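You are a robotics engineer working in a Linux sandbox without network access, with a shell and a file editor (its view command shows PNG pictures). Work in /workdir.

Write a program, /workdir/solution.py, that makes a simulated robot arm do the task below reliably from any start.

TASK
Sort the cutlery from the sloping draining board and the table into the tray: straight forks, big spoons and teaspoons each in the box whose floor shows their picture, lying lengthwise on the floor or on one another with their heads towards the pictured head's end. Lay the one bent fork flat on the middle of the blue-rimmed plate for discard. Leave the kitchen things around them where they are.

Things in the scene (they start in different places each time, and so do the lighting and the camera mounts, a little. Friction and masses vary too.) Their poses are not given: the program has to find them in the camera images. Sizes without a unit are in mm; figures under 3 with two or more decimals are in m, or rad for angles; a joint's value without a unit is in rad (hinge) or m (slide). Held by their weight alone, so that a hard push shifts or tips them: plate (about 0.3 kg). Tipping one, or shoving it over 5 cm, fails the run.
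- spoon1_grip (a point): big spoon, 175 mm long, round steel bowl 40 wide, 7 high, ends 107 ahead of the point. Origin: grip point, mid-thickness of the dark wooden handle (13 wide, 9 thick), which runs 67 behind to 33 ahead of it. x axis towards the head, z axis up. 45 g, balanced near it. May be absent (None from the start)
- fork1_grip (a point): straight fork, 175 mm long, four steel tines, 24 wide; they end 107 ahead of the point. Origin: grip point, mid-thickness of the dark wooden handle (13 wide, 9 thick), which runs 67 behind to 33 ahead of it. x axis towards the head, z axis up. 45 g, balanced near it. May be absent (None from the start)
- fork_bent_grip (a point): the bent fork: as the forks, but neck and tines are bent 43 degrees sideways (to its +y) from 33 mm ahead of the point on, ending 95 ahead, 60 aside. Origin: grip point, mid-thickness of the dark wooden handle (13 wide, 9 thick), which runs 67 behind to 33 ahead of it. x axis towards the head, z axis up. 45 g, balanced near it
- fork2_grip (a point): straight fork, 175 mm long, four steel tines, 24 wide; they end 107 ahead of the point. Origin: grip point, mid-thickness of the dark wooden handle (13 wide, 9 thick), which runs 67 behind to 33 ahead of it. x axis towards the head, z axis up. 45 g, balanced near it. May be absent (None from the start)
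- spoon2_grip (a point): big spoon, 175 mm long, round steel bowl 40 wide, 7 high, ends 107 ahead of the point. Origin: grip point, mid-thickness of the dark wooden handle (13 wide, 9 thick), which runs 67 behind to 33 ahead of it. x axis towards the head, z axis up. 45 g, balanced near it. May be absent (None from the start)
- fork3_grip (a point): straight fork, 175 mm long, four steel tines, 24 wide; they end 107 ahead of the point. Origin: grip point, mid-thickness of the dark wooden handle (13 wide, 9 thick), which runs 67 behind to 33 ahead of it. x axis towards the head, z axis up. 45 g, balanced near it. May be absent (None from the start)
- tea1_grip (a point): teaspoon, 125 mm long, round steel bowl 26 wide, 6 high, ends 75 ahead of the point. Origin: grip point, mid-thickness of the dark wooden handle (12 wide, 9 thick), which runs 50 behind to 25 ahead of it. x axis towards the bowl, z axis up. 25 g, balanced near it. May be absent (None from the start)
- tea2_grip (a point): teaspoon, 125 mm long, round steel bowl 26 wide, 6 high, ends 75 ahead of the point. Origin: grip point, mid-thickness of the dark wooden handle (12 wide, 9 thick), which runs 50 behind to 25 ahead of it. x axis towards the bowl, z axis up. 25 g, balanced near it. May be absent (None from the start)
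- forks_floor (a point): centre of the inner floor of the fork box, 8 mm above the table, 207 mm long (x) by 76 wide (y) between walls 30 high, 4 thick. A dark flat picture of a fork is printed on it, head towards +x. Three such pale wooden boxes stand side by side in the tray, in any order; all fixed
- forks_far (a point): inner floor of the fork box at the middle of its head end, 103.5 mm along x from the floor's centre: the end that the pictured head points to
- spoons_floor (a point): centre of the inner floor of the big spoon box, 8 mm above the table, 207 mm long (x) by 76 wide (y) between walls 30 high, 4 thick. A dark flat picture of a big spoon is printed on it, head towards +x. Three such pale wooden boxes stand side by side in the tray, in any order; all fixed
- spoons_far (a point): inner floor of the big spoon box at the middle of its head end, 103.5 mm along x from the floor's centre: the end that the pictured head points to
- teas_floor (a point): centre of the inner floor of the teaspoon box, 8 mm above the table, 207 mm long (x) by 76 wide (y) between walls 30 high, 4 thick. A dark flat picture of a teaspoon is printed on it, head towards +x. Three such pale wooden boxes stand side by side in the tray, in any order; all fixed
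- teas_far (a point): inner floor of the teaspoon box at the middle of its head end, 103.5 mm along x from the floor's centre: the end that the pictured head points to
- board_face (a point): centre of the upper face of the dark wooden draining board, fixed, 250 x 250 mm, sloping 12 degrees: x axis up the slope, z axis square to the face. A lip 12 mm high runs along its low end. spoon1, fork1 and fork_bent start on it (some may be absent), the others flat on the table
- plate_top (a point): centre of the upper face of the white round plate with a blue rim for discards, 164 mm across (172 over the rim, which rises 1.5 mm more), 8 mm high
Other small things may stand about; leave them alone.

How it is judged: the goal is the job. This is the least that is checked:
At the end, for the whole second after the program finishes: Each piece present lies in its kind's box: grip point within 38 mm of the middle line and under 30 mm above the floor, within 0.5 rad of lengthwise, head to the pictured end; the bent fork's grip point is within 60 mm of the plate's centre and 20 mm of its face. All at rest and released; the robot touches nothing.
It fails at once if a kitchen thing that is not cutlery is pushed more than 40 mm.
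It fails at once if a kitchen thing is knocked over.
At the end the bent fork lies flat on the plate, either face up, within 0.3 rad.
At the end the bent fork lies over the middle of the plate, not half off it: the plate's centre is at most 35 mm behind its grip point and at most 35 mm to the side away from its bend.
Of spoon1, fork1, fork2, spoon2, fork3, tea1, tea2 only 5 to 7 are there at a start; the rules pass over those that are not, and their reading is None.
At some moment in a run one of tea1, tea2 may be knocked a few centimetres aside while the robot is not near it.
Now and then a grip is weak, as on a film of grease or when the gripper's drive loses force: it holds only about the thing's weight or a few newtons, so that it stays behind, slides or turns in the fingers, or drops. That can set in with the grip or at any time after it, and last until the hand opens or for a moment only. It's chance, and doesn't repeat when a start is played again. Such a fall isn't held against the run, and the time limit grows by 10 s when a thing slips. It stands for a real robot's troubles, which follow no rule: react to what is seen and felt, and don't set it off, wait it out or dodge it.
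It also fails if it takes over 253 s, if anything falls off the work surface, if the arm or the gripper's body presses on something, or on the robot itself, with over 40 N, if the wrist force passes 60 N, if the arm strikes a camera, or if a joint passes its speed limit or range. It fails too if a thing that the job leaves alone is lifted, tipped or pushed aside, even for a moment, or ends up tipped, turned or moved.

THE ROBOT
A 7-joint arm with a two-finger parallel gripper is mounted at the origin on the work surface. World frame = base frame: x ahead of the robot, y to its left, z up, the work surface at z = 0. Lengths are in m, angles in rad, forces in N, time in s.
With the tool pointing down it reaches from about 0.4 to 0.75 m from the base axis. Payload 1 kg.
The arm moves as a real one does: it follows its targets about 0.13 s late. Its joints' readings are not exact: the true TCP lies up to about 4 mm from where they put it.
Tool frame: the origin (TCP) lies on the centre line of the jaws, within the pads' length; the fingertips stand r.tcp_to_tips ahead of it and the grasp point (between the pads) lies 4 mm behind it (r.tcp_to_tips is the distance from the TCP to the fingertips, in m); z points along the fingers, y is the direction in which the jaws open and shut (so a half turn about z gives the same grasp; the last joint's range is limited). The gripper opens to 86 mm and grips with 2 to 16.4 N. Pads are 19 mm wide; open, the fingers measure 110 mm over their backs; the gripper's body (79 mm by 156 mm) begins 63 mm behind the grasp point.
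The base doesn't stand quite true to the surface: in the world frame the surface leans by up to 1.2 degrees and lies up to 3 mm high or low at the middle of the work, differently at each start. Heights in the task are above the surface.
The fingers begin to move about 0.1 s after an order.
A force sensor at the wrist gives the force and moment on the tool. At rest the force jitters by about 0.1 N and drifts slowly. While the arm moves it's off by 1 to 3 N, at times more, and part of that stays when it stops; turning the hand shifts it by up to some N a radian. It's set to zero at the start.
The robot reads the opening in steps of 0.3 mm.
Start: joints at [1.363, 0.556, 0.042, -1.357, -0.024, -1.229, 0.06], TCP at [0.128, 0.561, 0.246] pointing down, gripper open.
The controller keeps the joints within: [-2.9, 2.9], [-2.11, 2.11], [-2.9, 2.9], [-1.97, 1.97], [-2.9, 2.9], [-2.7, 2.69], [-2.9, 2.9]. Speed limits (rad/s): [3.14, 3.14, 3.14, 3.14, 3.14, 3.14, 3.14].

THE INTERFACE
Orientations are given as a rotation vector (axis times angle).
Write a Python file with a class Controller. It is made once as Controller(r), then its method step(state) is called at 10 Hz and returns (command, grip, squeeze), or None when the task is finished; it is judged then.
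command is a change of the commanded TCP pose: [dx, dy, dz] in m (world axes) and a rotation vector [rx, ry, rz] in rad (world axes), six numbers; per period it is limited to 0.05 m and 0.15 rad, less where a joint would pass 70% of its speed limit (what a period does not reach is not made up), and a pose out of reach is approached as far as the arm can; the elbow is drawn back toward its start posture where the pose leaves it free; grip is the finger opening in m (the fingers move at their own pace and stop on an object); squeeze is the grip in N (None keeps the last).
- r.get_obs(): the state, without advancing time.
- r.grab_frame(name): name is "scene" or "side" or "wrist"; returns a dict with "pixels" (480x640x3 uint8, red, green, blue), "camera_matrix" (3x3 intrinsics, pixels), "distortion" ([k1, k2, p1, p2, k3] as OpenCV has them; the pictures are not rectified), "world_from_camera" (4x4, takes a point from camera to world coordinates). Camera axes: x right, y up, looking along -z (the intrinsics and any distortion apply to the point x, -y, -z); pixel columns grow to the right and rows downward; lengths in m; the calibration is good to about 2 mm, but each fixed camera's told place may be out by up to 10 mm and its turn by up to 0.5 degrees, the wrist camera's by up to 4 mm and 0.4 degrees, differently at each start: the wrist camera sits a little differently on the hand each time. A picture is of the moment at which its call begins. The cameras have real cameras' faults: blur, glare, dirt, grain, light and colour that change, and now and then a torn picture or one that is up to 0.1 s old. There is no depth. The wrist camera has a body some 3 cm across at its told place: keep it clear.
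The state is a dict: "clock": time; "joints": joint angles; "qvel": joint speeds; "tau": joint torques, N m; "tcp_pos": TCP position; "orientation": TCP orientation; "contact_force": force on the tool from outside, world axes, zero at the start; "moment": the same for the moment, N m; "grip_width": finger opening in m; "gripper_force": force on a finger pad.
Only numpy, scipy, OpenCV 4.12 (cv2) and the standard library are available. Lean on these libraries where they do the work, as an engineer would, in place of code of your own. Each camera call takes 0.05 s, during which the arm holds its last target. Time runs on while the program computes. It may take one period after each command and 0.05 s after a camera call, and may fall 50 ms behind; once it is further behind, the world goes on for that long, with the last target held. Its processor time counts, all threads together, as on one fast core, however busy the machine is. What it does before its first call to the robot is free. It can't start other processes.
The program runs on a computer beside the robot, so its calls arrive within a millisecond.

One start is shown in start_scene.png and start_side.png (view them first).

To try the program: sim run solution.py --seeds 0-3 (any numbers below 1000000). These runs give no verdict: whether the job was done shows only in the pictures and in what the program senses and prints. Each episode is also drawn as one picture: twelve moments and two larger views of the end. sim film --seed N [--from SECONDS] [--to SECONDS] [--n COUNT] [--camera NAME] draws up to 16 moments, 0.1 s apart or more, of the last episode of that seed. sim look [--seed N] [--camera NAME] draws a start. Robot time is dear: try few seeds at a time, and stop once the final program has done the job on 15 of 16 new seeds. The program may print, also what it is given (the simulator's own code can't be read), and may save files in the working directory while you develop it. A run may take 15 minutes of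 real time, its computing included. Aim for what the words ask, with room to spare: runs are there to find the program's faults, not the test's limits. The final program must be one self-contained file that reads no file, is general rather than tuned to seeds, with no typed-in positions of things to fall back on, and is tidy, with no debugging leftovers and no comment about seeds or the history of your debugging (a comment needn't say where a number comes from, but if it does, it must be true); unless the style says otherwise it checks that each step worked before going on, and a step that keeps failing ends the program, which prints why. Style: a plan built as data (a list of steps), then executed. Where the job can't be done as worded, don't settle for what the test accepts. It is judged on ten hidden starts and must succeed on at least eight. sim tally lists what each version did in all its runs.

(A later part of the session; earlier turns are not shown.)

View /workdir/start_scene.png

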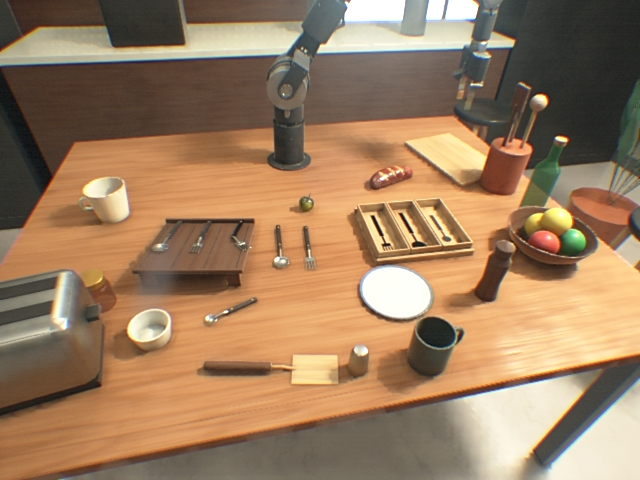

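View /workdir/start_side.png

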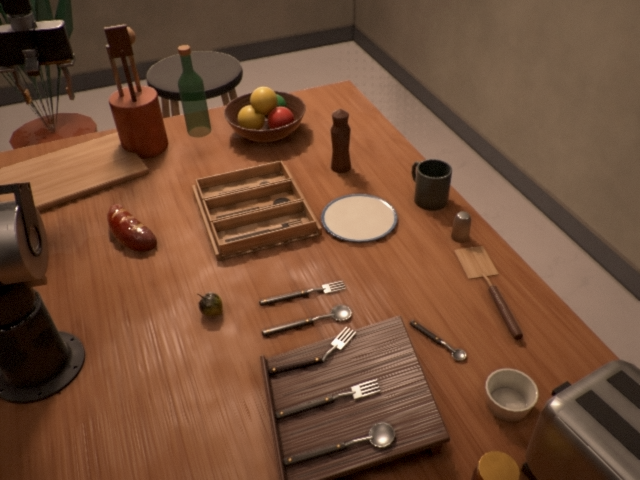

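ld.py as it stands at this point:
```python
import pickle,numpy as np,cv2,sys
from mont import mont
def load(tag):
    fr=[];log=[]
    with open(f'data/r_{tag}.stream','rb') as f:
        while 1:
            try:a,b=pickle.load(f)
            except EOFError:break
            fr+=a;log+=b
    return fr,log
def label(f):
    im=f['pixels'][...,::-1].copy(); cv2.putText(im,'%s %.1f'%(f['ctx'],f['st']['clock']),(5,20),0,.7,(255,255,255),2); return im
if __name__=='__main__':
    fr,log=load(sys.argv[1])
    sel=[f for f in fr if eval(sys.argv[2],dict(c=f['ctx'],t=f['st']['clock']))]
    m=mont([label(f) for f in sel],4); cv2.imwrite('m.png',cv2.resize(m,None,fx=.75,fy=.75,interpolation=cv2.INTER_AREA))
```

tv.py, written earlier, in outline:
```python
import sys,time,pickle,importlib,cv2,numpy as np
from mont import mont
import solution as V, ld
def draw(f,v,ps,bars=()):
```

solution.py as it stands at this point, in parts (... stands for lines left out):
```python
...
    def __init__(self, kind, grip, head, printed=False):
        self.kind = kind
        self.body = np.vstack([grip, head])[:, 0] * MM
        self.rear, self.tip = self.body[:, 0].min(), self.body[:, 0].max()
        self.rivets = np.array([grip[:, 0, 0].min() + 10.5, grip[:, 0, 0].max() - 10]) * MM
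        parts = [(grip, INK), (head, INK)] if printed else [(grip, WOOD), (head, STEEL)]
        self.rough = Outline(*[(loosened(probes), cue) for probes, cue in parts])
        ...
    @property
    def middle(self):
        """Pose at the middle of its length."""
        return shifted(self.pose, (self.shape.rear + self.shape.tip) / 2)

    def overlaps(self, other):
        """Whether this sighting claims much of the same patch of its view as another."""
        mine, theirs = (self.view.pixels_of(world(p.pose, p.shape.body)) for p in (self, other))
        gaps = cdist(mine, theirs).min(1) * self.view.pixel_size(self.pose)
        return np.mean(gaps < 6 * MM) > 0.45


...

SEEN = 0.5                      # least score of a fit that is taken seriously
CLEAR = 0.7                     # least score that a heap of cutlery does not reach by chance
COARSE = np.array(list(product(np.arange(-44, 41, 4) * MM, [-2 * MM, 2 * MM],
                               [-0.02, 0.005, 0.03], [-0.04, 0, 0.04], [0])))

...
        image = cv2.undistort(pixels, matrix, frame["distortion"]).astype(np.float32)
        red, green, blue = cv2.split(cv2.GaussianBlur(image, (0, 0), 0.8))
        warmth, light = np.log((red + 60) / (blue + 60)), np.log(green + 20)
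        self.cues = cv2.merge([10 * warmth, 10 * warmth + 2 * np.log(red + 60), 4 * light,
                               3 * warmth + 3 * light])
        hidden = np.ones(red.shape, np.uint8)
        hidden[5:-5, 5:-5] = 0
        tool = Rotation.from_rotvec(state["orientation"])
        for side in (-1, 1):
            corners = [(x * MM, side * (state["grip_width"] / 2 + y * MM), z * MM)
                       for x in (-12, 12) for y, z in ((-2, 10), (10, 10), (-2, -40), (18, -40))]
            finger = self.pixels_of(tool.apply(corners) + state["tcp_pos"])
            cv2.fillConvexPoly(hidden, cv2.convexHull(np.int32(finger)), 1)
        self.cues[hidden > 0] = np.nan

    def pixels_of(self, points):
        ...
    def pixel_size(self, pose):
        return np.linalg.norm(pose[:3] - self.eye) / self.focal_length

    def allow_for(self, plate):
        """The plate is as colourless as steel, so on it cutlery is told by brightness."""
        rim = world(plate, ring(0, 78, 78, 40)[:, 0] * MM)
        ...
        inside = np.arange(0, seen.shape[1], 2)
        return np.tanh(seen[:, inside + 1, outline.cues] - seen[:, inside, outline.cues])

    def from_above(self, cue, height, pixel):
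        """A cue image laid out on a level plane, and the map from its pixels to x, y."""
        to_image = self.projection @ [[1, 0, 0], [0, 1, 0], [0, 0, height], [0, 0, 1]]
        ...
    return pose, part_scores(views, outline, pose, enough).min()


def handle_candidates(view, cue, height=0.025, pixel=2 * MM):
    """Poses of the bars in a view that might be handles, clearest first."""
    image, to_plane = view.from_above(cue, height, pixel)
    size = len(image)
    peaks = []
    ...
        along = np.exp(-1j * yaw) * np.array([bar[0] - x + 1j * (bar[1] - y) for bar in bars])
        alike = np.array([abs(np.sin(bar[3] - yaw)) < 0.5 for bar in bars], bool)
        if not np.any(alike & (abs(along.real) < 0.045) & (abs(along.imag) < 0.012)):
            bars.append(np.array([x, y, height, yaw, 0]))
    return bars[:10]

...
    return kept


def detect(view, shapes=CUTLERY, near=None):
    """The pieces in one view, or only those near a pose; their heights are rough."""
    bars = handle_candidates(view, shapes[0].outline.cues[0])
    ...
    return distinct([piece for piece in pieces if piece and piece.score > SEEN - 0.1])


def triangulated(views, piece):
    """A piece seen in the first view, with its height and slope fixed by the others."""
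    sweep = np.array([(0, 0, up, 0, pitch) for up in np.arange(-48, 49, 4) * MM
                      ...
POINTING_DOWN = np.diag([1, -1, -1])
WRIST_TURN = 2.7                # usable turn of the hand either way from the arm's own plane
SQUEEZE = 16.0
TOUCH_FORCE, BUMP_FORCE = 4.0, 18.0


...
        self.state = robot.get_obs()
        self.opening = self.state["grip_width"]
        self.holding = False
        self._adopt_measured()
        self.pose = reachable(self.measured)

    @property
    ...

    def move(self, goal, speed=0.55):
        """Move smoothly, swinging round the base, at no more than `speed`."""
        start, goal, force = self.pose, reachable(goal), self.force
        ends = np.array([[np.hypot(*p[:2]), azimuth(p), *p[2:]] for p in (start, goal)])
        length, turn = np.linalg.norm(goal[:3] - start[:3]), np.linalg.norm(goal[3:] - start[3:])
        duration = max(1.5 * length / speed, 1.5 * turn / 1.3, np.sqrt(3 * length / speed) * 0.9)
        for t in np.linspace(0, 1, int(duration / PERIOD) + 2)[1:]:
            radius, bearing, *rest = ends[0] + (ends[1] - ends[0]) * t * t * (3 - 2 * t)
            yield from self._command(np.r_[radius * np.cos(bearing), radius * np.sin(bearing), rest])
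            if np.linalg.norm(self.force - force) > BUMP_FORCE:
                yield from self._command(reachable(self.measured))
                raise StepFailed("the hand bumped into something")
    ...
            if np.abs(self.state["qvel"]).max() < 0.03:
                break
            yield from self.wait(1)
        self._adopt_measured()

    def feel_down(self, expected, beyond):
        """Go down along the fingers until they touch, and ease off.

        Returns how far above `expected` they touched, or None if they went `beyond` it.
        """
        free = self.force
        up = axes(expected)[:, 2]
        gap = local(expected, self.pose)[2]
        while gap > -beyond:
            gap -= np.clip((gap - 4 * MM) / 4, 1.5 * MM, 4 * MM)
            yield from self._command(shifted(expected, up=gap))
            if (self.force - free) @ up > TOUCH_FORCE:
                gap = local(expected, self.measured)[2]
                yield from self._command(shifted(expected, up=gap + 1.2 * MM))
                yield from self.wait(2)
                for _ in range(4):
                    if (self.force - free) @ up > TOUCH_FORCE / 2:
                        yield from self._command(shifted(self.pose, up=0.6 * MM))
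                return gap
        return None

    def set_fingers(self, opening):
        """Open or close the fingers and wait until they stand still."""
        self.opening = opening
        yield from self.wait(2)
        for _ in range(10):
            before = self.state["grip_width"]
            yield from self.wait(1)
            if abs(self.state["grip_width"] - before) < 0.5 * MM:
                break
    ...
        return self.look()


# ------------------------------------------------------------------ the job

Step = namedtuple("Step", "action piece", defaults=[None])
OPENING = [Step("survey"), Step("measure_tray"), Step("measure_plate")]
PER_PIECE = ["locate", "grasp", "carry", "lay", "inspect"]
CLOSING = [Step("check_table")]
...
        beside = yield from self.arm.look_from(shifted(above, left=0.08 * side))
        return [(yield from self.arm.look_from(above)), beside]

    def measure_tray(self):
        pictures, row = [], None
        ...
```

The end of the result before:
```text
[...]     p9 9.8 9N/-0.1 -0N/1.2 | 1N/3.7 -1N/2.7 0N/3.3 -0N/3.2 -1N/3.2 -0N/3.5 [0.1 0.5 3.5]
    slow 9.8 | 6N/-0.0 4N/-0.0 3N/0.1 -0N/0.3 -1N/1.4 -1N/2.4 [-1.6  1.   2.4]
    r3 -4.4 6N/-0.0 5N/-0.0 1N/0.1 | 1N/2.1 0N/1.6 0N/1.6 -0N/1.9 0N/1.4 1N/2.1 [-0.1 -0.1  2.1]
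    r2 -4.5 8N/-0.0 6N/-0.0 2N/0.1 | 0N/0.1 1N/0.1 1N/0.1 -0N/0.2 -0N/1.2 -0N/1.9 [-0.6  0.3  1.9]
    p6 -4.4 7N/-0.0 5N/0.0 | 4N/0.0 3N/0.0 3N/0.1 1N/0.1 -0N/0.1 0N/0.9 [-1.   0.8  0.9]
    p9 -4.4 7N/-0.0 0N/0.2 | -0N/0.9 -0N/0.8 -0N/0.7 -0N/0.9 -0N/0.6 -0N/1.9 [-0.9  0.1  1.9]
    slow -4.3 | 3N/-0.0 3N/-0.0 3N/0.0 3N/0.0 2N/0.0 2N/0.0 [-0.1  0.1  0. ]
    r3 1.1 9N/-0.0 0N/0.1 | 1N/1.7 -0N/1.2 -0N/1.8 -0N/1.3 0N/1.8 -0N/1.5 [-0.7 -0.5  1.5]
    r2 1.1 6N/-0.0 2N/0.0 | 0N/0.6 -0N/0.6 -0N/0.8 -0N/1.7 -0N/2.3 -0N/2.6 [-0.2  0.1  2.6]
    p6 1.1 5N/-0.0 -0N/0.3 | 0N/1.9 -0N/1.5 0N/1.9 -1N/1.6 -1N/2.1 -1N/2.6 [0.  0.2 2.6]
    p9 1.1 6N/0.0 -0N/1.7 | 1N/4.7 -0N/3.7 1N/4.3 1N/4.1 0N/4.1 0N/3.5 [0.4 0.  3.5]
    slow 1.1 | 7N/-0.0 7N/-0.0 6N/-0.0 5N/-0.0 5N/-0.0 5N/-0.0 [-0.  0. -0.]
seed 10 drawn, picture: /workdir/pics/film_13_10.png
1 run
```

```bash
cd /workdir; python3 - <<'E'
from ld import *
ims=[]
for tag,ts in (('9692',[51.1,69.4]),('14df',[36.1,52.1,102.8,152.4,169.4]),('e054',[35.8,187.5,204.8]),('ce87',[105.5,122.8])):
    fr=load(tag)[0]
    for t in ts: ims.append(label(min(fr,key=lambda f:abs(f['st']['clock']-t))))
cv2.imwrite('m.png',cv2.resize(mont(ims,4),None,fx=.75,fy=.75,interpolation=cv2.INTER_AREA))
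E
```

View /workdir/m.png

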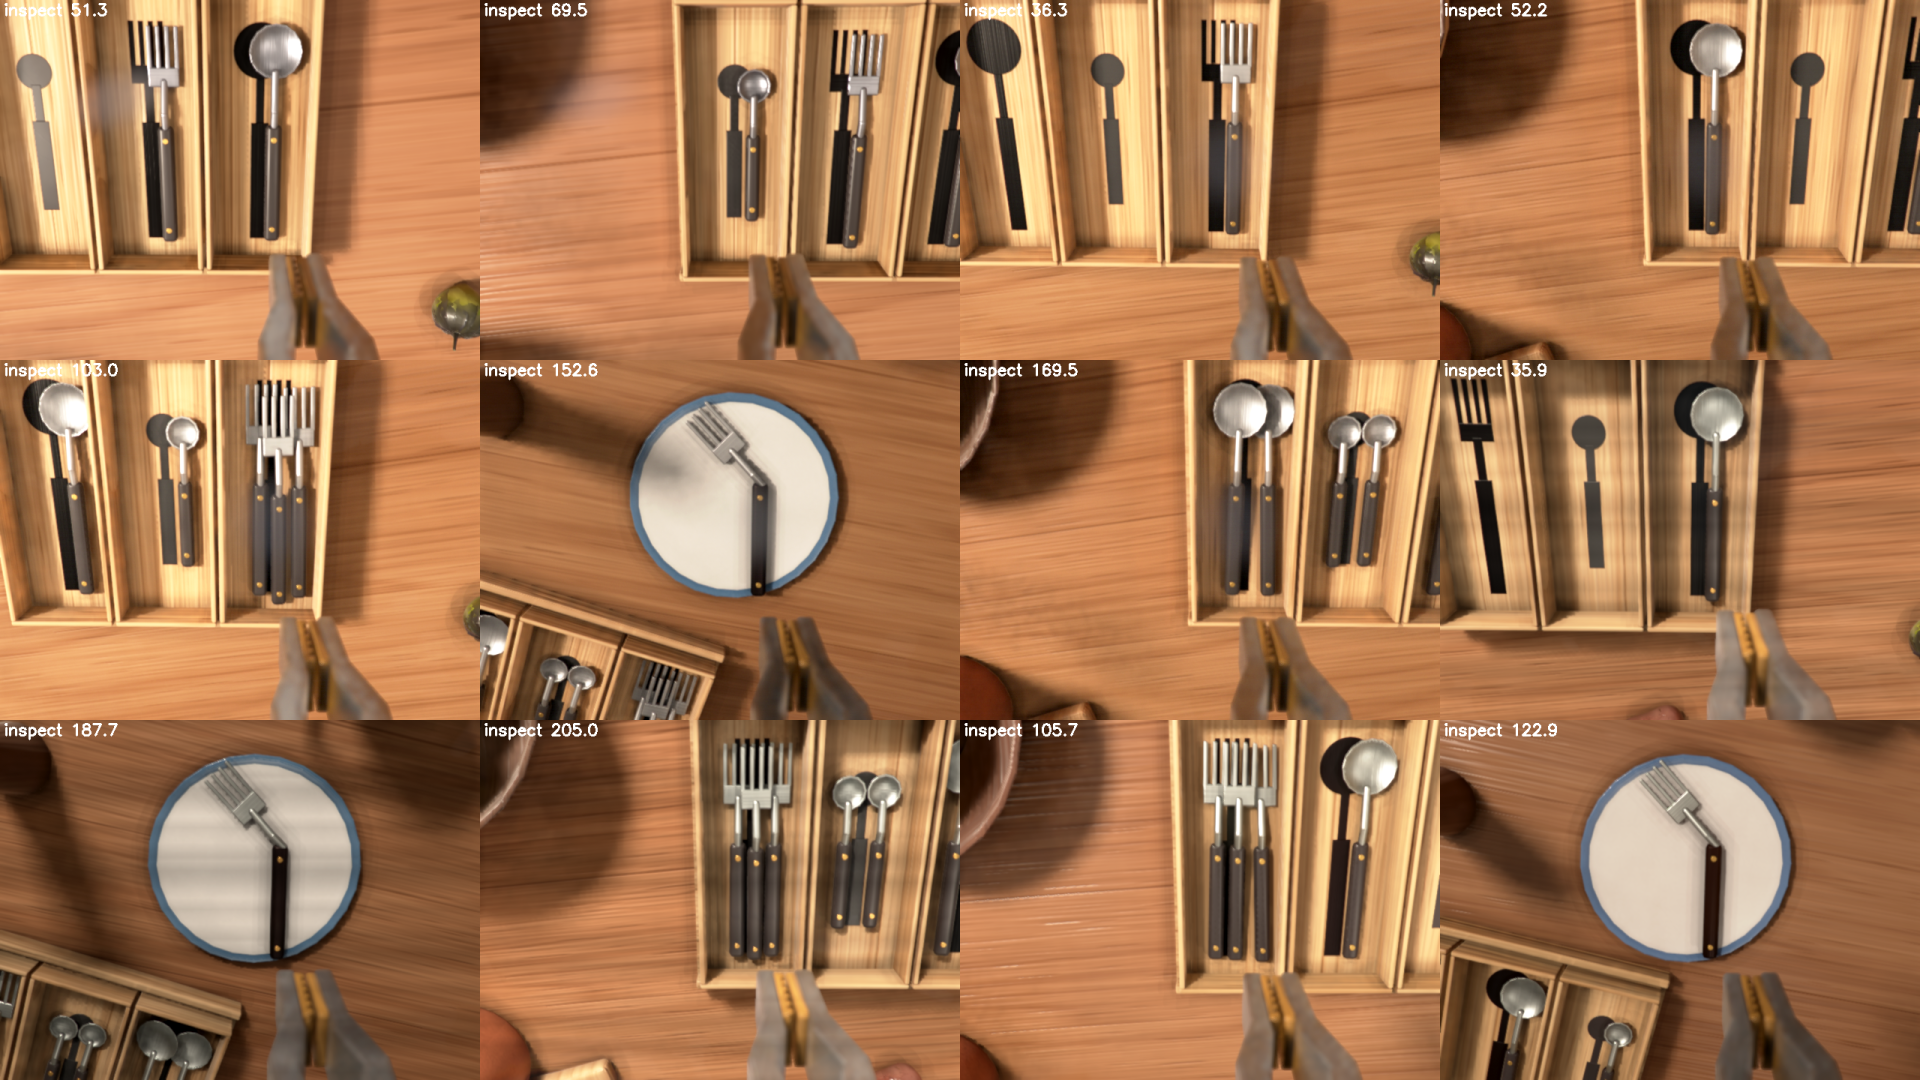

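```bash
cd /workdir; python3 - <<'E'
s=open('solution.py').read()
def rep(a,b):
    global s
    assert s.count(a)==1,(s.count(a),a)
    s=s.replace(a,b)
def between(a,b,new):
    global s
    i=s.index(a); j=s.index(b,i) if b else len(s); s=s[:i]+new+s[j:]
rep('''        self.rear, self.tip =''','''        self.patches = [probes.mean(1) * MM for probes in (grip, head)]
        self.rear, self.tip =''')
rep('''        return np.mean(gaps < 6 * MM) > 0.45''','''        return np.mean(gaps < (6 if other.view is self.view else 9) * MM) > 0.45''')
rep('''        self.cues = cv2.merge([10 * warmth, 10 * warmth + 2 * np.log(red + 60), 4 * light,
                               3 * warmth + 3 * light])
''','''        too_dark_for_steel = np.maximum(cv2.blur(light, (101, 101)) - 0.5 - light, 0)
        self.cues = cv2.merge([10 * warmth + 6 * too_dark_for_steel,
                               10 * warmth + 2 * np.log(red + 60),
                               4 * light,
                               3 * warmth + 3 * light])
        self.printed = np.zeros(red.shape, np.uint8)
''')
between('    def allow_for(','    def from_above','''    def _fill(self, mask, points):
        return cv2.fillConvexPoly(mask, cv2.convexHull(np.int32(self.pixels_of(points))), 1)

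    def allow_for(self, plate, pictures):
        """Adapt to the two backgrounds that are as colourless as cutlery.

        On the plate, cutlery is told by brightness; the pictures are noted for `contrast`.
        """
        for picture in pictures:
            for patch in picture.shape.patches:
                self._fill(self.printed, world(picture.pose, patch))
        rim = world(plate, ring(0, 78, 78, 40)[:, 0] * MM)
        face = (self._fill(np.zeros_like(self.printed), rim) > 0) & np.isfinite(self.cues[..., 0])
        if face.any():
            shade = self.cues[face, SHADE] - np.median(self.cues[face, SHADE])
            for cue in (STEEL, WOOD):
                self.cues[face, cue] = shade + np.median(self.cues[face, cue]) + 2

    def contrast(self, outline, frames):
        """Per placement (n, 4, 4) and probe: -1 to 1, high on a true edge, NaN if unseen."""
        uvw = np.float32(self.projection @ frames) @ outline.points
        u, v = uvw[:, 0] / uvw[:, 2], uvw[:, 1] / uvw[:, 2]
        seen = cv2.remap(self.cues, u, v, cv2.INTER_LINEAR, borderValue=[np.nan] * 4)
        inside = np.arange(0, seen.shape[1], 2)
        contrast = np.tanh(seen[:, inside + 1, outline.cues] - seen[:, inside, outline.cues])
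        on_picture = cv2.remap(self.printed, u[:, 1::2], v[:, 1::2], cv2.INTER_NEAREST) > 0
        excused = on_picture & (outline.cues == WOOD)       # a handle shows no edge against one
        return np.where(excused, np.maximum(contrast, 0.5), contrast)

''')
rep('''            finger = self.pixels_of(tool.apply(corners) + state["tcp_pos"])
            cv2.fillConvexPoly(hidden, cv2.convexHull(np.int32(finger)), 1)
''','''            self._fill(hidden, tool.apply(corners) + state["tcp_pos"])
''')
rep('def handle_candidates(view, cue, height=0.025, pixel=2 * MM):','def handle_candidates(view, cue):')
rep('view.from_above(cue, height, pixel)','view.from_above(cue, MID_HEIGHT, 2 * MM)')
rep('np.array([x, y, height, yaw, 0])','np.array([x, y, MID_HEIGHT, yaw, 0])')
rep('''COARSE = np''','''MID_HEIGHT = 0.025              # at which the search for a piece of unknown height starts
COARSE = np''')
between('def detect(','def triangulated','''def detect(view, shapes=CUTLERY, near=None, hints=()):
    """The pieces in one view, or only those near a pose; their heights are rough.

    Hints are further poses to try, for handles that do not stand out as bars.
    """
    bars = [bar for bar in handle_candidates(view, shapes[0].outline.cues[0])
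            if near is None or distance(bar, near) < 0.14]
    bars += [varied(view, hint, [0, 0, MID_HEIGHT - hint[2], 0, -hint[4]]) for hint in hints]
    pieces = [identify(view, bar, shapes) for bar in bars]
    return distinct([piece for piece in pieces if piece and piece.score > SEEN - 0.1])


def likely_poses_in(view, box, shape):
    """The two poses on a box's floor at which a shape fits best, one for each way round."""
    changes = np.array(list(product(np.arange(-40, 41, 5) * MM, np.arange(-32, 33, 4) * MM,
                                    [8 * MM], np.arange(-0.3, 0.31, 0.05), [0])))
    for end in (box, turned_round(box)):
        poses = varied(view, shifted(end, -shape.middle), changes)
        yield poses[part_scores([view], shape.rough, poses).mean(1).argmax()]


''')
rep('''        self.rivets =''','''        self.middle = (self.rear + self.tip) / 2
        self.rivets =''')
rep('shifted(self.pose, (self.shape.rear + self.shape.tip) / 2)','shifted(self.pose, self.shape.middle)')

# arm
rep('''            if np.linalg.norm(self.force - force) > BUMP_FORCE:''','''            if np.linalg.norm(self.force) > limit:''')
rep('''        start, goal, force = self.pose, reachable(goal), self.force
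''','''        start, goal = self.pose, reachable(goal)
        limit = np.linalg.norm(self.force) + BUMP_FORCE
''')
between('    def feel_down','    def set_fingers','''    def feel_down(self, expected, beyond):
        """Go down along the fingers until they touch.

        Returns how far above `expected` they touched, or None if they went `beyond` it.
        """
        self._free_force = self.force
        gap = local(expected, self.pose)[2]
        while gap > -beyond:
            gap -= np.clip((gap - 4 * MM) / 4, 1.5 * MM, 3.5 * MM)
            yield from self._command(shifted(expected, up=gap))
            if self._pressure() > TOUCH_FORCE:
                return local(expected, self.measured)[2]
        return None

    def _pressure(self):
        return (self.force - self._free_force) @ axes(self.pose)[:, 2]

    def ease_off(self):
        """Lift the fingertips just clear; the joints stick, so this takes a larger command."""
        contact = shifted(self.pose, up=local(self.pose, self.measured)[2])
        for rise in np.arange(5, 20, 3) * MM:
            yield from self._command(shifted(contact, up=rise))
            if self._pressure() < TOUCH_FORCE:
                break
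        yield from self._command(shifted(contact, up=1.8 * MM))
        yield from self.wait(1)

''')
rep('''        self._adopt_measured()
        self.pose =''','''        self._free_force = self.force
        self._adopt_measured()
        self.pose =''')
rep('TOUCH_FORCE, BUMP_FORCE = 4.0, 18.0','TOUCH_FORCE, BUMP_FORCE = 4.0, 15.0')

between('# ------------------------------------------------------------------ the job',None,'''# ------------------------------------------------------------------ grips

HALF_THICKNESS, HALF_WIDTH = 4.5 * MM, 6.5 * MM
SHUT, RELEASE = 2 * MM, 23 * MM
Grip = namedtuple("Grip", "ahead left opening clash")


def box_walls(box):
    """Points along the inner and outer top edges of a box's walls."""
    edges = [edge(*ends, 4, 2.5) for sign in (1, -1)
             for ends in sign * np.array([[(-107, -40.5), (107, -40.5)],
                                          [(106, -42), (106, 42)]])]
    return world(shifted(box, up=WALL_HEIGHT), np.vstack(edges).reshape(-1, 2) * MM)


def choose_grip(piece, obstacles):
    """The place on a handle, and the opening, that best keeps the fingers clear of obstacles.

    `clash` is how deeply one still intrudes: positive on the left, negative on the right.
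    """
    x, y, z = local(piece.pose, obstacles).T
    back = 8 * MM + 0.1 * np.maximum(z, 0)          # the fingers thicken away from their tips
    options = []
    for ahead, left, opening in product(np.arange(-30, 16, 5) * MM, np.arange(-6, 7, 2) * MM,
                                        np.array([36, 30, 25, 21]) * MM):
        slack = opening / 2 - HALF_WIDTH - abs(left)
        if slack < 2 * MM or ahead < piece.shape.rear + 0.025:
            continue
        depth = np.where((abs(x - ahead) < 0.012) & (z > -6 * MM),
                         opening / 2 + back - abs(y - left), -1)
        worst = depth.argmax()
        cost = 20 * max(depth[worst] + 3 * MM, 0) + 0.4 * abs(ahead) + abs(left) - 2 * slack
        options.append((cost, Grip(ahead, left, opening, max(depth[worst], 0) * np.sign(y[worst]))))
    return min(options)[1]


# ------------------------------------------------------------------ the job

Step = namedtuple("Step", "action piece", defaults=[None])
OPENING = [Step("survey"), Step("measure_tray"), Step("measure_plate"), Step("list_pieces")]
PER_PIECE = ["locate", "make_room", "grasp", "carry", "lay", "inspect"]
CLOSING = [Step("check_table")]

# Hand positions from which the wrist camera covers the part of the table within reach.
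SURVEY = ([(0.51, y, 0.33) for y in (0.32, 0.16, 0.0, -0.14, -0.28, -0.4)]
          + [(0.69, y, 0.26) for y in (-0.2, -0.02, 0.16)])
LOOK_HEIGHT = 0.195             # of the TCP above a piece, for a close look
CARRY_HEIGHT = 0.085
LANES = {"fork": (-0.012, 0.012, 0), "spoon": (-0.011, 0.011, 0), "teaspoon": (-0.013, 0.013, 0)}
BENT_CENTRE = np.array([0.014, 0.018])      # of the smallest circle round the bent fork
MAX_FAILURES = 5                # in a row, with no piece put away in between
TIME_LIMIT, SURVEY_TIME = 253.0, 20.0


class Controller:
    def __init__(self, r):
        cv2.setNumThreads(1)
        self.arm = Arm(r)
        self.tips = r.tcp_to_tips
        self.views = []             # of the latest survey
        self.pictures = []
        self.boxes = {}             # kind: pose of the centre of its box's floor
        self.plate = None
        self.todo = []              # pieces seen out of place
        self.done = []              # pieces put away
        self.lost = []              # kinds of the pieces dropped and not seen since
        self.dismissed = []         # sightings that a closer look did not bear out
        self.touches = [0.0]        # how much higher than seen each grasp found the surface
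        self.grip = None            # the one chosen for the piece just located
        self.held = None            # the held piece's grip point in the hand's frame
        self.backwards = False      # whether its head points away from the camera
        self.failures = 0
        self.commands = self.run()

    def step(self, state):
        self.arm.state = state
        command = next(self.commands, None)
        return None if command is None else (command, self.arm.opening, SQUEEZE)

    def say(self, text):
        print(f"{self.arm.state['clock']:6.1f} s  {text}")

    # ---- the plan and its execution

    def sorting_plan(self):
        """Steps for the pieces out of place: nearest the tray first, so none is carried over
        another, and doubtful sightings last."""
        tray = np.mean(list(self.boxes.values()), 0)
        pieces = sorted(self.todo, key=lambda piece: (
            piece.score < CLEAR and not self.in_tray(piece.pose), distance(piece.pose, tray)))
        return [Step(action, piece) for piece in pieces for action in PER_PIECE] + CLOSING

    @staticmethod
    def recovery_plan(step):
        if step.piece:
            return [Step("withdraw"), Step("search", step.piece)]
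        return [Step("withdraw")] + (OPENING if step in OPENING else CLOSING)

    def run(self):
        """Execute the plan. A step that returns true has changed what is left to do."""
        plan = list(OPENING)
        while plan:
            step = plan.pop(0)
            arguments = [step.piece] if step.piece else []
            try:
                if (yield from getattr(self, step.action)(*arguments)):
                    plan = self.sorting_plan()
            except StepFailed as why:
                self.failures += 1
                name = " ".join([step.action] + [piece.kind for piece in arguments])
                self.say(f"{name} failed: {why}")
                if self.failures >= MAX_FAILURES:
                    self.say(f"giving up after {self.failures} failures in a row")
                    return
                plan = plan if step.action == "withdraw" else self.recovery_plan(step)
        self.say(f"finished; put away: {dict(Counter(piece.kind for piece in self.done))}"
                 + (f"; dropped and not seen again: {self.lost}" if self.lost else ""))

    # ---- where things belong

    def in_place(self, piece, check_height=False):
        if piece.kind == BENT:
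            centre = world(piece.pose, self.bent_centre(piece))
            fits, highest = distance(centre, self.plate) < 0.016, self.plate[2] + 0.018
        else:
            box = self.boxes[piece.kind]
            body = local(box, world(piece.pose, piece.shape.body))
            fits = (np.all(abs(body[:, :2]) < [BOX_LENGTH / 2 + 2 * MM, BOX_WIDTH / 2 + 3 * MM])
                    and abs(wrap(piece.pose[3] - box[3])) < 0.4)
            highest = box[2] + 0.026
        return fits and not (check_height and piece.pose[2] > highest)

    def in_tray(self, pose):
        return any(np.all(abs(local(box, pose)[:2]) < [BOX_LENGTH / 2, BOX_SPACING / 2])
                   for box in self.boxes.values())

    @staticmethod
    def bent_centre(piece):
        return BENT_CENTRE * [1, np.sign(piece.shape.body[:, 1].mean())]

    def destination(self, piece, attempt=0):
        """Where a piece's grip point is to rest: in a box, the lane furthest from the others."""
        if piece.kind == BENT:
            centre = np.r_[self.plate[:3], azimuth(self.plate), 0]
            return shifted(centre, *-self.bent_centre(piece), HALF_THICKNESS)
        box = self.boxes[piece.kind]
        taken = [local(box, other.pose)[1] for other in self.done if other.kind == piece.kind]
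        lanes = sorted(LANES[piece.kind],
                       key=lambda lane: -min((abs(lane - y) for y in taken), default=0))
        return shifted(box, -piece.shape.middle, lanes[attempt], HALF_THICKNESS)

    # ---- keeping track of the pieces

    def cutlery_in(self, views, near=None, hints=()):
        for view in views:
            view.allow_for(self.plate, self.pictures)
        sightings = []
        for view in views:
            tries = list(hints)
            for shape in CUTLERY:
                if shape.kind in self.lost and view.covers(self.pictures[1].pose):
                    tries += [pose for box in self.boxes.values()
                              for pose in likely_poses_in(view, box, shape)]
            sightings += detect(view, near=near, hints=tries)
        return distinct(sightings)

    def note_strays(self, sightings):
        """Add new sightings of pieces out of place to the list; true if there were any."""
        found = False
        for piece in sightings:
            heaped = self.in_tray(piece.pose) or distance(piece.pose, self.plate) < 0.09
            if piece.score < (CLEAR if heaped and piece.kind not in self.lost else SEEN):
                continue
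            if self.in_place(piece) or any(piece.overlaps(other) for other in self.todo):
                continue
            if any(piece.overlaps(other) and piece.score < other.score + 0.15
                   for other in self.dismissed):
                continue
            self.say(f"{piece.kind} seen at {piece.pose[:2].round(3)}, fit {piece.score:.2f}")
            self.todo.append(piece)
            found = True
        return found

    def put_away(self, piece):
        self.done.append(piece)
        self.failures = 0
        if piece in self.todo:
            self.todo.remove(piece)

    def found_again(self, piece):
        if piece.kind in self.lost:
            self.lost.remove(piece.kind)

    # ---- steps: finding things

    def survey(self):
        arm = self.arm
        arm.opening = SHUT
        if abs(azimuth(arm.pose)) > 1:      # draw the hand in and up before the long swing
            inward = arm.pose[:2] * 0.48 / np.hypot(*arm.pose[:2])
            yield from arm.move(np.r_[inward, 0.34, arm.pose[3] - 0.4, 0])
        stops = [np.r_[stop, 0.15 * self.failures, 0] for stop in SURVEY]   # a new angle on a retry
        if distance(stops[-1], arm.pose) < distance(stops[0], arm.pose):
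            stops.reverse()
        self.views = []
        for stop in stops:
            self.views.append((yield from arm.look_from(stop)))

    def close_views(self, pose, height):
        """A view from above a pose and one from beside it; the hand ends above."""
        above = shifted(level(pose, height), 0.012)
        side = np.sign(local(above, self.arm.pose)[1]) or 1
        self.arm.opening = SHUT
        beside = yield from self.arm.look_from(shifted(above, left=0.08 * side))
        return [(yield from self.arm.look_from(above)), beside]

    def measure_tray(self):
        pictures = []
        for view in self.views:
            pictures = distinct(pictures + detect(view, PICTURES))
            row = row_of_three(pictures)
            if row:
                break
        else:
            raise StepFailed("no three pictured boxes side by side are in sight")
        centre = row[1].middle
        if np.cos(centre[3] - azimuth(centre)) < 0:
            centre = turned_round(centre)
        views = yield from self.close_views(centre, 0.27)
        pictures = detect(views[0], PICTURES, hints=[picture.pose for picture in row])
        row = row_of_three([triangulated(views, picture) for picture in pictures])
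        if not row or min(picture.score for picture in row) < SEEN:
            raise StepFailed("the pictures in the tray are unclear from close by")
        floor = np.median([picture.middle[2] for picture in row])
        self.pictures = row
        self.boxes = {picture.kind: level(picture.middle, floor) for picture in row}
        for kind, box in self.boxes.items():
            self.say(f"{kind} box at {box[:3].round(3)}, heading {wrap(box[3]):.2f}")

    def measure_plate(self):
        self.plate, score = find_plate(self.views, self.boxes["fork"][2])
        if score < SEEN:
            raise StepFailed("the blue-rimmed plate is not in sight")
        self.say(f"plate at {self.plate[:3].round(3)}")
        yield from self.arm.wait(1)

    def list_pieces(self):
        if not self.note_strays(self.cutlery_in(self.views)):
            raise StepFailed("no cutlery is in sight")
        yield from self.arm.wait(1)
        return True

    def search(self, piece):
        """Look round the hand for a piece that is not where it was meant to be."""
        if piece in self.todo:
            self.todo.remove(piece)
            self.lost.append(piece.kind)
        views = yield from self.close_views(np.r_[self.arm.pose[:2], 0, 0, 0] + [0.03, 0, 0, 0, 0], 0.29)
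        sightings = self.cutlery_in(views)
        self.note_strays(sightings)
        for found in sightings:         # it may have fallen into its own place
            if (found.kind in self.lost and found.score > SEEN and self.in_place(found)
                    and not any(found.overlaps(other) for other in self.done + self.pictures)):
                self.todo.append(found)
        return True

    def check_table(self):
        if self.arm.state["clock"] > TIME_LIMIT - SURVEY_TIME:
            self.say("no time is left for a last look round")
            return False
        yield from self.survey()
        if self.note_strays(self.cutlery_in(self.views)):
            return True
        if not any(piece.kind == BENT for piece in self.done):
            raise StepFailed("the bent fork is nowhere to be seen")
        return False

    # ---- steps: moving one piece

    def hand_along(self, piece):
        """A piece's pose, the way round that suits the wrist both here and at its destination."""
        ends = (piece.pose, self.destination(piece))
        forwards, backwards = (max(abs(wrap(end[3] + turn - azimuth(end))) for end in ends)
                               for turn in (0, np.pi))
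        self.backwards = bool(forwards > max(WRIST_TURN, backwards))
        return turned_round(piece.pose) if self.backwards else piece.pose

    def hand_at(self, piece, ahead, left):
        """The hand's pose with its fingertips level with a piece's underside."""
        pose = shifted(self.hand_along(piece), up=self.tips - HALF_THICKNESS)
        pose[:3] += axes(piece.pose) @ [ahead, left, 0]
        return reachable(pose)

    def locate(self, piece):
        """Measure a piece from close by, as it may have moved, and choose the grip on it."""
        for _ in range(3):
            spot = self.hand_along(piece)
            spot = shifted(spot, -0.04 * self.backwards)
            views = yield from self.close_views(spot, max(spot[2], 0) + LOOK_HEIGHT)
            sightings = self.cutlery_in(views[:1], piece.pose, [piece.pose])
            views[1].allow_for(self.plate, self.pictures)
            others = [other for other in self.todo + self.done if other is not piece]
            options = {seen: triangulated(views, seen) for seen in sightings if piece.overlaps(seen)
                       or seen.kind == piece.kind and not any(map(seen.overlaps, others))}
            best = max(options, default=None, key=lambda seen: (
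                options[seen].evidence - 2 * distance(seen.pose, piece.pose)))
            if best is None or options[best].score < SEEN:
                self.say(f"no {piece.kind} there on a closer look")
                self.todo.remove(piece)
                self.dismissed.append(piece)
                return True
            found = options[best]
            moved = (distance(found.pose, piece.pose) > 0.03
                     or abs(wrap(found.pose[3] - piece.pose[3])) > 0.5)
            vars(piece).update(vars(found))
            if not moved:
                break
        else:
            raise StepFailed("it keeps turning up somewhere else")
        self.found_again(piece)
        if self.in_place(piece, check_height=True):
            self.say(f"{piece.kind} lies in its place")
            self.todo.remove(piece)
            if not any(piece.overlaps(other) for other in self.done if other.kind == piece.kind):
                self.put_away(piece)
            return True
        neighbours = [triangulated(views, seen) for seen in sightings if seen is not best
                      and seen.score > SEEN and distance(seen.middle, piece.pose) < 0.12]
        obstacles = [world(other.pose, other.shape.body) for other in neighbours]
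        obstacles += [box_walls(box) for box in self.boxes.values()]
        self.grip = choose_grip(piece, np.vstack(obstacles))
        self.say(f"{piece.kind} located at {piece.pose.round(3)}, fit {piece.score:.2f}")
        self.say(f"  {np.round(self.grip,4)}")
        return False

    def make_room(self, piece):
        """If no finger fits beside the handle, press on it and drag it into the open."""
        if abs(self.grip.clash) < 1 * MM:
            return False
        arm, away = self.arm, -np.sign(self.grip.clash)
        top = shifted(self.hand_at(piece, self.grip.ahead, 6 * MM * away), up=2 * HALF_THICKNESS)
        arm.opening = 0.0
        yield from arm.move(shifted(top, up=0.035), speed=0.35)
        yield from arm.settle()
        gap = yield from arm.feel_down(top, beyond=0.012)
        self.say(f"  drag touch {gap}")
        if gap is not None and gap < 0.012:
            drag = np.r_[axes(piece.pose)[:2, 1] * 0.016 * away, 0, 0, 0]
            yield from arm.move(arm.pose + drag, speed=0.03)
            yield from arm.wait(2)
            piece.pose = piece.pose + drag
        yield from arm.move(shifted(arm.pose, up=0.05), speed=0.2)
        self.say(f"dragged the {piece.kind} clear")
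        self.failures += 1
        if self.failures >= MAX_FAILURES:
            raise StepFailed("there is still no room for the fingers")
        return True

    def grasp(self, piece):
        arm = self.arm
        goal = self.hand_at(piece, self.grip.ahead, self.grip.left)
        arm.opening = self.grip.opening
        near_tray = min(distance(goal, box) for box in self.boxes.values()) < 0.13
        yield from arm.move(shifted(goal, up=0.045 if near_tray else 0.026), speed=0.35)
        yield from arm.settle()
        usual = np.median(self.touches)
        gap = yield from arm.feel_down(goal, beyond=0.010 - usual)
        self.say(f"  touch {gap}")
        if gap is None:                 # it lies on something, with nothing under the fingers
            yield from arm.move(shifted(goal, up=usual - 3 * MM), speed=0.05)
            yield from arm.wait(2)
        else:
            yield from arm.ease_off()
            if gap - usual > (7 + 2 * self.failures) * MM:
                raise StepFailed(f"the fingers met something {gap / MM:.0f} mm too high")
            self.touches.append(gap)
        yield from arm.set_fingers(0.0)
        width, force = arm.state["grip_width"], arm.state["gripper_force"]
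        self.say(f"  grip {width} {force:.1f} {arm.force.round(1)} {local(goal,arm.measured).round(4)}")
        if not 8 * MM < width < 16 * MM:
            raise StepFailed(f"the fingers closed to {width / MM:.0f} mm, which is no handle")
        if force < SQUEEZE / 3:
            raise StepFailed(f"the grip is only {force:.1f} N")
        arm.holding = True
        self.held = local(arm.measured, piece.pose) * [1, 0, 1]

    def hand_for(self, piece, attempt=0):
        """The hand's pose that puts the held piece at its destination."""
        goal = self.destination(piece, attempt)
        return reachable(shifted(turned_round(goal) if self.backwards else goal, *-self.held))

    def carry(self, piece):
        arm = self.arm
        height = max(CARRY_HEIGHT, arm.pose[2] + 0.05)
        yield from arm.move(np.r_[arm.pose[:2], height, arm.pose[3:]], speed=0.2)
        yield from arm.move(level(self.hand_for(piece), height), speed=0.4)
        yield from arm.move(shifted(self.hand_for(piece), up=WALL_HEIGHT + 0.012), speed=0.2)
        yield from arm.settle()
        self.check_hold(piece)

    def check_hold(self, piece):
        """Correct where the piece sits in the hand by the rivet in sight, if it is face up."""
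        hand = self.arm.measured
        rivet = -piece.shape.rivets[0] if self.backwards else piece.shape.rivets[1]
        changes = np.array(list(product(np.arange(-16, 31) * MM, np.arange(-7, 8) * MM)))
        poses = np.tile(hand, (len(changes), 1))
        poses[:, :3] = world(shifted(hand, *self.held + [rivet, 0, HALF_THICKNESS]), changes)
        scores = part_scores([self.arm.look()], RIVET, poses).min(1)
        self.say(f"  held {self.held.round(4)} {changes[scores.argmax()]} {scores.max():.2f}")
        if scores.max() > CLEAR:
            self.held[:2] += changes[scores >= scores.max() - 0.05].mean(0)

    def lay(self, piece):
        arm = self.arm
        for attempt in range(3):
            goal = self.hand_for(piece, attempt)
            yield from arm.move(shifted(goal, up=WALL_HEIGHT + 0.008), speed=0.2)
            gap = yield from arm.feel_down(goal, beyond=0.015)
            self.say(f"  touch {gap}")
            if gap is not None and gap < 0.022:     # on the floor, or on the pieces there
                break
            yield from arm.move(shifted(goal, up=WALL_HEIGHT + 0.025), speed=0.2)
        else:
            raise StepFailed("the fingers do not reach the floor")
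        yield from arm.ease_off()
        arm.holding = False
        yield from arm.set_fingers(RELEASE)
        if arm.state["grip_width"] < 0.016:
            raise StepFailed("the fingers did not open")
        piece.pose = self.destination(piece, attempt)
        yield from arm.move(shifted(arm.pose, up=0.05), speed=0.2)

    def inspect(self, piece):
        """Look at a piece just laid; anything seen out of place goes on the list."""
        self.arm.opening = SHUT
        piece.view = yield from self.arm.look_from(shifted(level(piece.pose, 0.23), 0.015))
        sightings = self.cutlery_in([piece.view], piece.middle, [piece.pose])
        self.say(f"  sees {[(p.kind, round(float(p.score),2), bool(self.in_place(p))) for p in sightings]}")
        own = [seen for seen in sightings if seen.kind == piece.kind and self.in_place(seen)]
        if not own:
            raise StepFailed("it cannot be seen in its place")
        self.put_away(piece)
        self.say(f"{piece.kind} put away")
        return self.note_strays(sightings)

    def withdraw(self):
        """Set down whatever is in the hand and rise clear."""
        arm = self.arm
        if arm.holding and (yield from arm.feel_down(level(arm.pose, 0.015), 0.02)) is not None:
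            yield from arm.ease_off()
        arm.holding = False
        yield from arm.set_fingers(max(arm.opening, RELEASE))
        yield from arm.move(np.r_[arm.pose[:2], max(arm.pose[2], 0.12), arm.pose[3:]], speed=0.25)
''')
rep('''    def _fill(''','''    def covers(self, pose):
        """Whether a point lies well inside the picture."""
        rows, columns = self.printed.shape
        column, row = self.pixels_of(pose[None, :3])[0]
        return 0.1 * columns < column < 0.9 * columns and 0.1 * rows < row < 0.9 * rows

    def _fill(''')
open('solution.py','w').write(s)
E
cat > t4.py <<'E'
from tv import *
def scene(tag):
    fr=ld.load(tag)[0]; mk=lambda f:V.View(f['pixels'],f,f['st'])
    tv=[mk(f) for f in fr if f['ctx']=='measure_tray'][::-1]
    sv=[mk(f) for f in fr if f['st']['clock']<15.5]
    row=V.row_of_three([V.triangulated(tv[:2],p) for p in V.detect(tv[0],V.PICTURES)])
    boxes={p.kind:V.level(p.middle,row[1].middle[2]) for p in row}
    return fr,mk,row,boxes,V.find_plate(sv,row[1].middle[2])[0]
if __name__=='__main__':
  ims=[]
  for tag,ts in (('9692',[51.1,69.4]),('14df',[36.1,52.1,102.8,152.4,169.4]),('e054',[35.8,187.5,204.8]),('ce87',[105.5,122.8])):
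    fr,mk,row,boxes,plate=scene(tag)
    for t in ts:
        f=min(fr,key=lambda f:abs(f['st']['clock']-t)); v=mk(f); v.allow_for(plate,row)
        t0=time.process_time()
        h=[p for k,sh in zip(boxes,[0]*3) for s in V.CUTLERY[:3] if s.kind==k for p in V.likely_poses_in(v,boxes[k],s)]
        t1=time.process_time()
        ps=V.detect(v,hints=h); ims.append(draw(f,v,ps)); print(tag,t,'%.2f %.2f'%(t1-t0,time.process_time()-t1),[(p.kind,round(float(p.score),2)) for p in ps])
  cv2.imwrite('m.png',mont(ims))
E
OMP_NUM_THREADS=1 python3 t4.py
```

View /workdir/m.png

```text
9692 51.1 0.06 0.47 [('spoon', 0.81), ('fork', 0.8), ('fork', 0.76), ('fork', 0.5)]
9692 69.4 0.06 0.49 [('fork', 0.82), ('fork', 0.74), ('teaspoon', 0.85), ('teaspoon', 0.47)]
14df 36.1 0.06 0.42 [('fork', 0.98), ('fork', 0.54), ('spoon', 0.52)]
14df 52.1 0.06 0.44 [('spoon', 0.95), ('fork', 0.43)]
14df 102.8 0.06 0.54 [('fork', 0.87), ('spoon', 0.81), ('fork', 0.71), ('spoon', 0.66), ('spoon', 0.51)]
14df 152.4 0.05 0.36 [('bent fork', 0.61)]
14df 169.4 0.06 0.39 [('spoon', 0.83), ('spoon', 0.7), ('teaspoon', 0.86), ('teaspoon', 0.79)]
e054 35.8 0.07 0.47 [('spoon', 0.8), ('spoon', 0.47), ('fork', 0.41)]
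e054 187.5 0.06 0.37 [('bent fork', 0.54)]
e054 204.8 0.06 0.40 [('fork', 0.86), ('fork', 0.72), ('teaspoon', 0.82), ('bent fork', 0.44), ('teaspoon', 0.51)]
ce87 105.5 0.07 0.48 [('spoon', 0.99), ('fork', 0.93), ('fork', 0.79), ('fork', 0.59)]
ce87 122.8 0.06 0.30 [('teaspoon', 0.61)]
```

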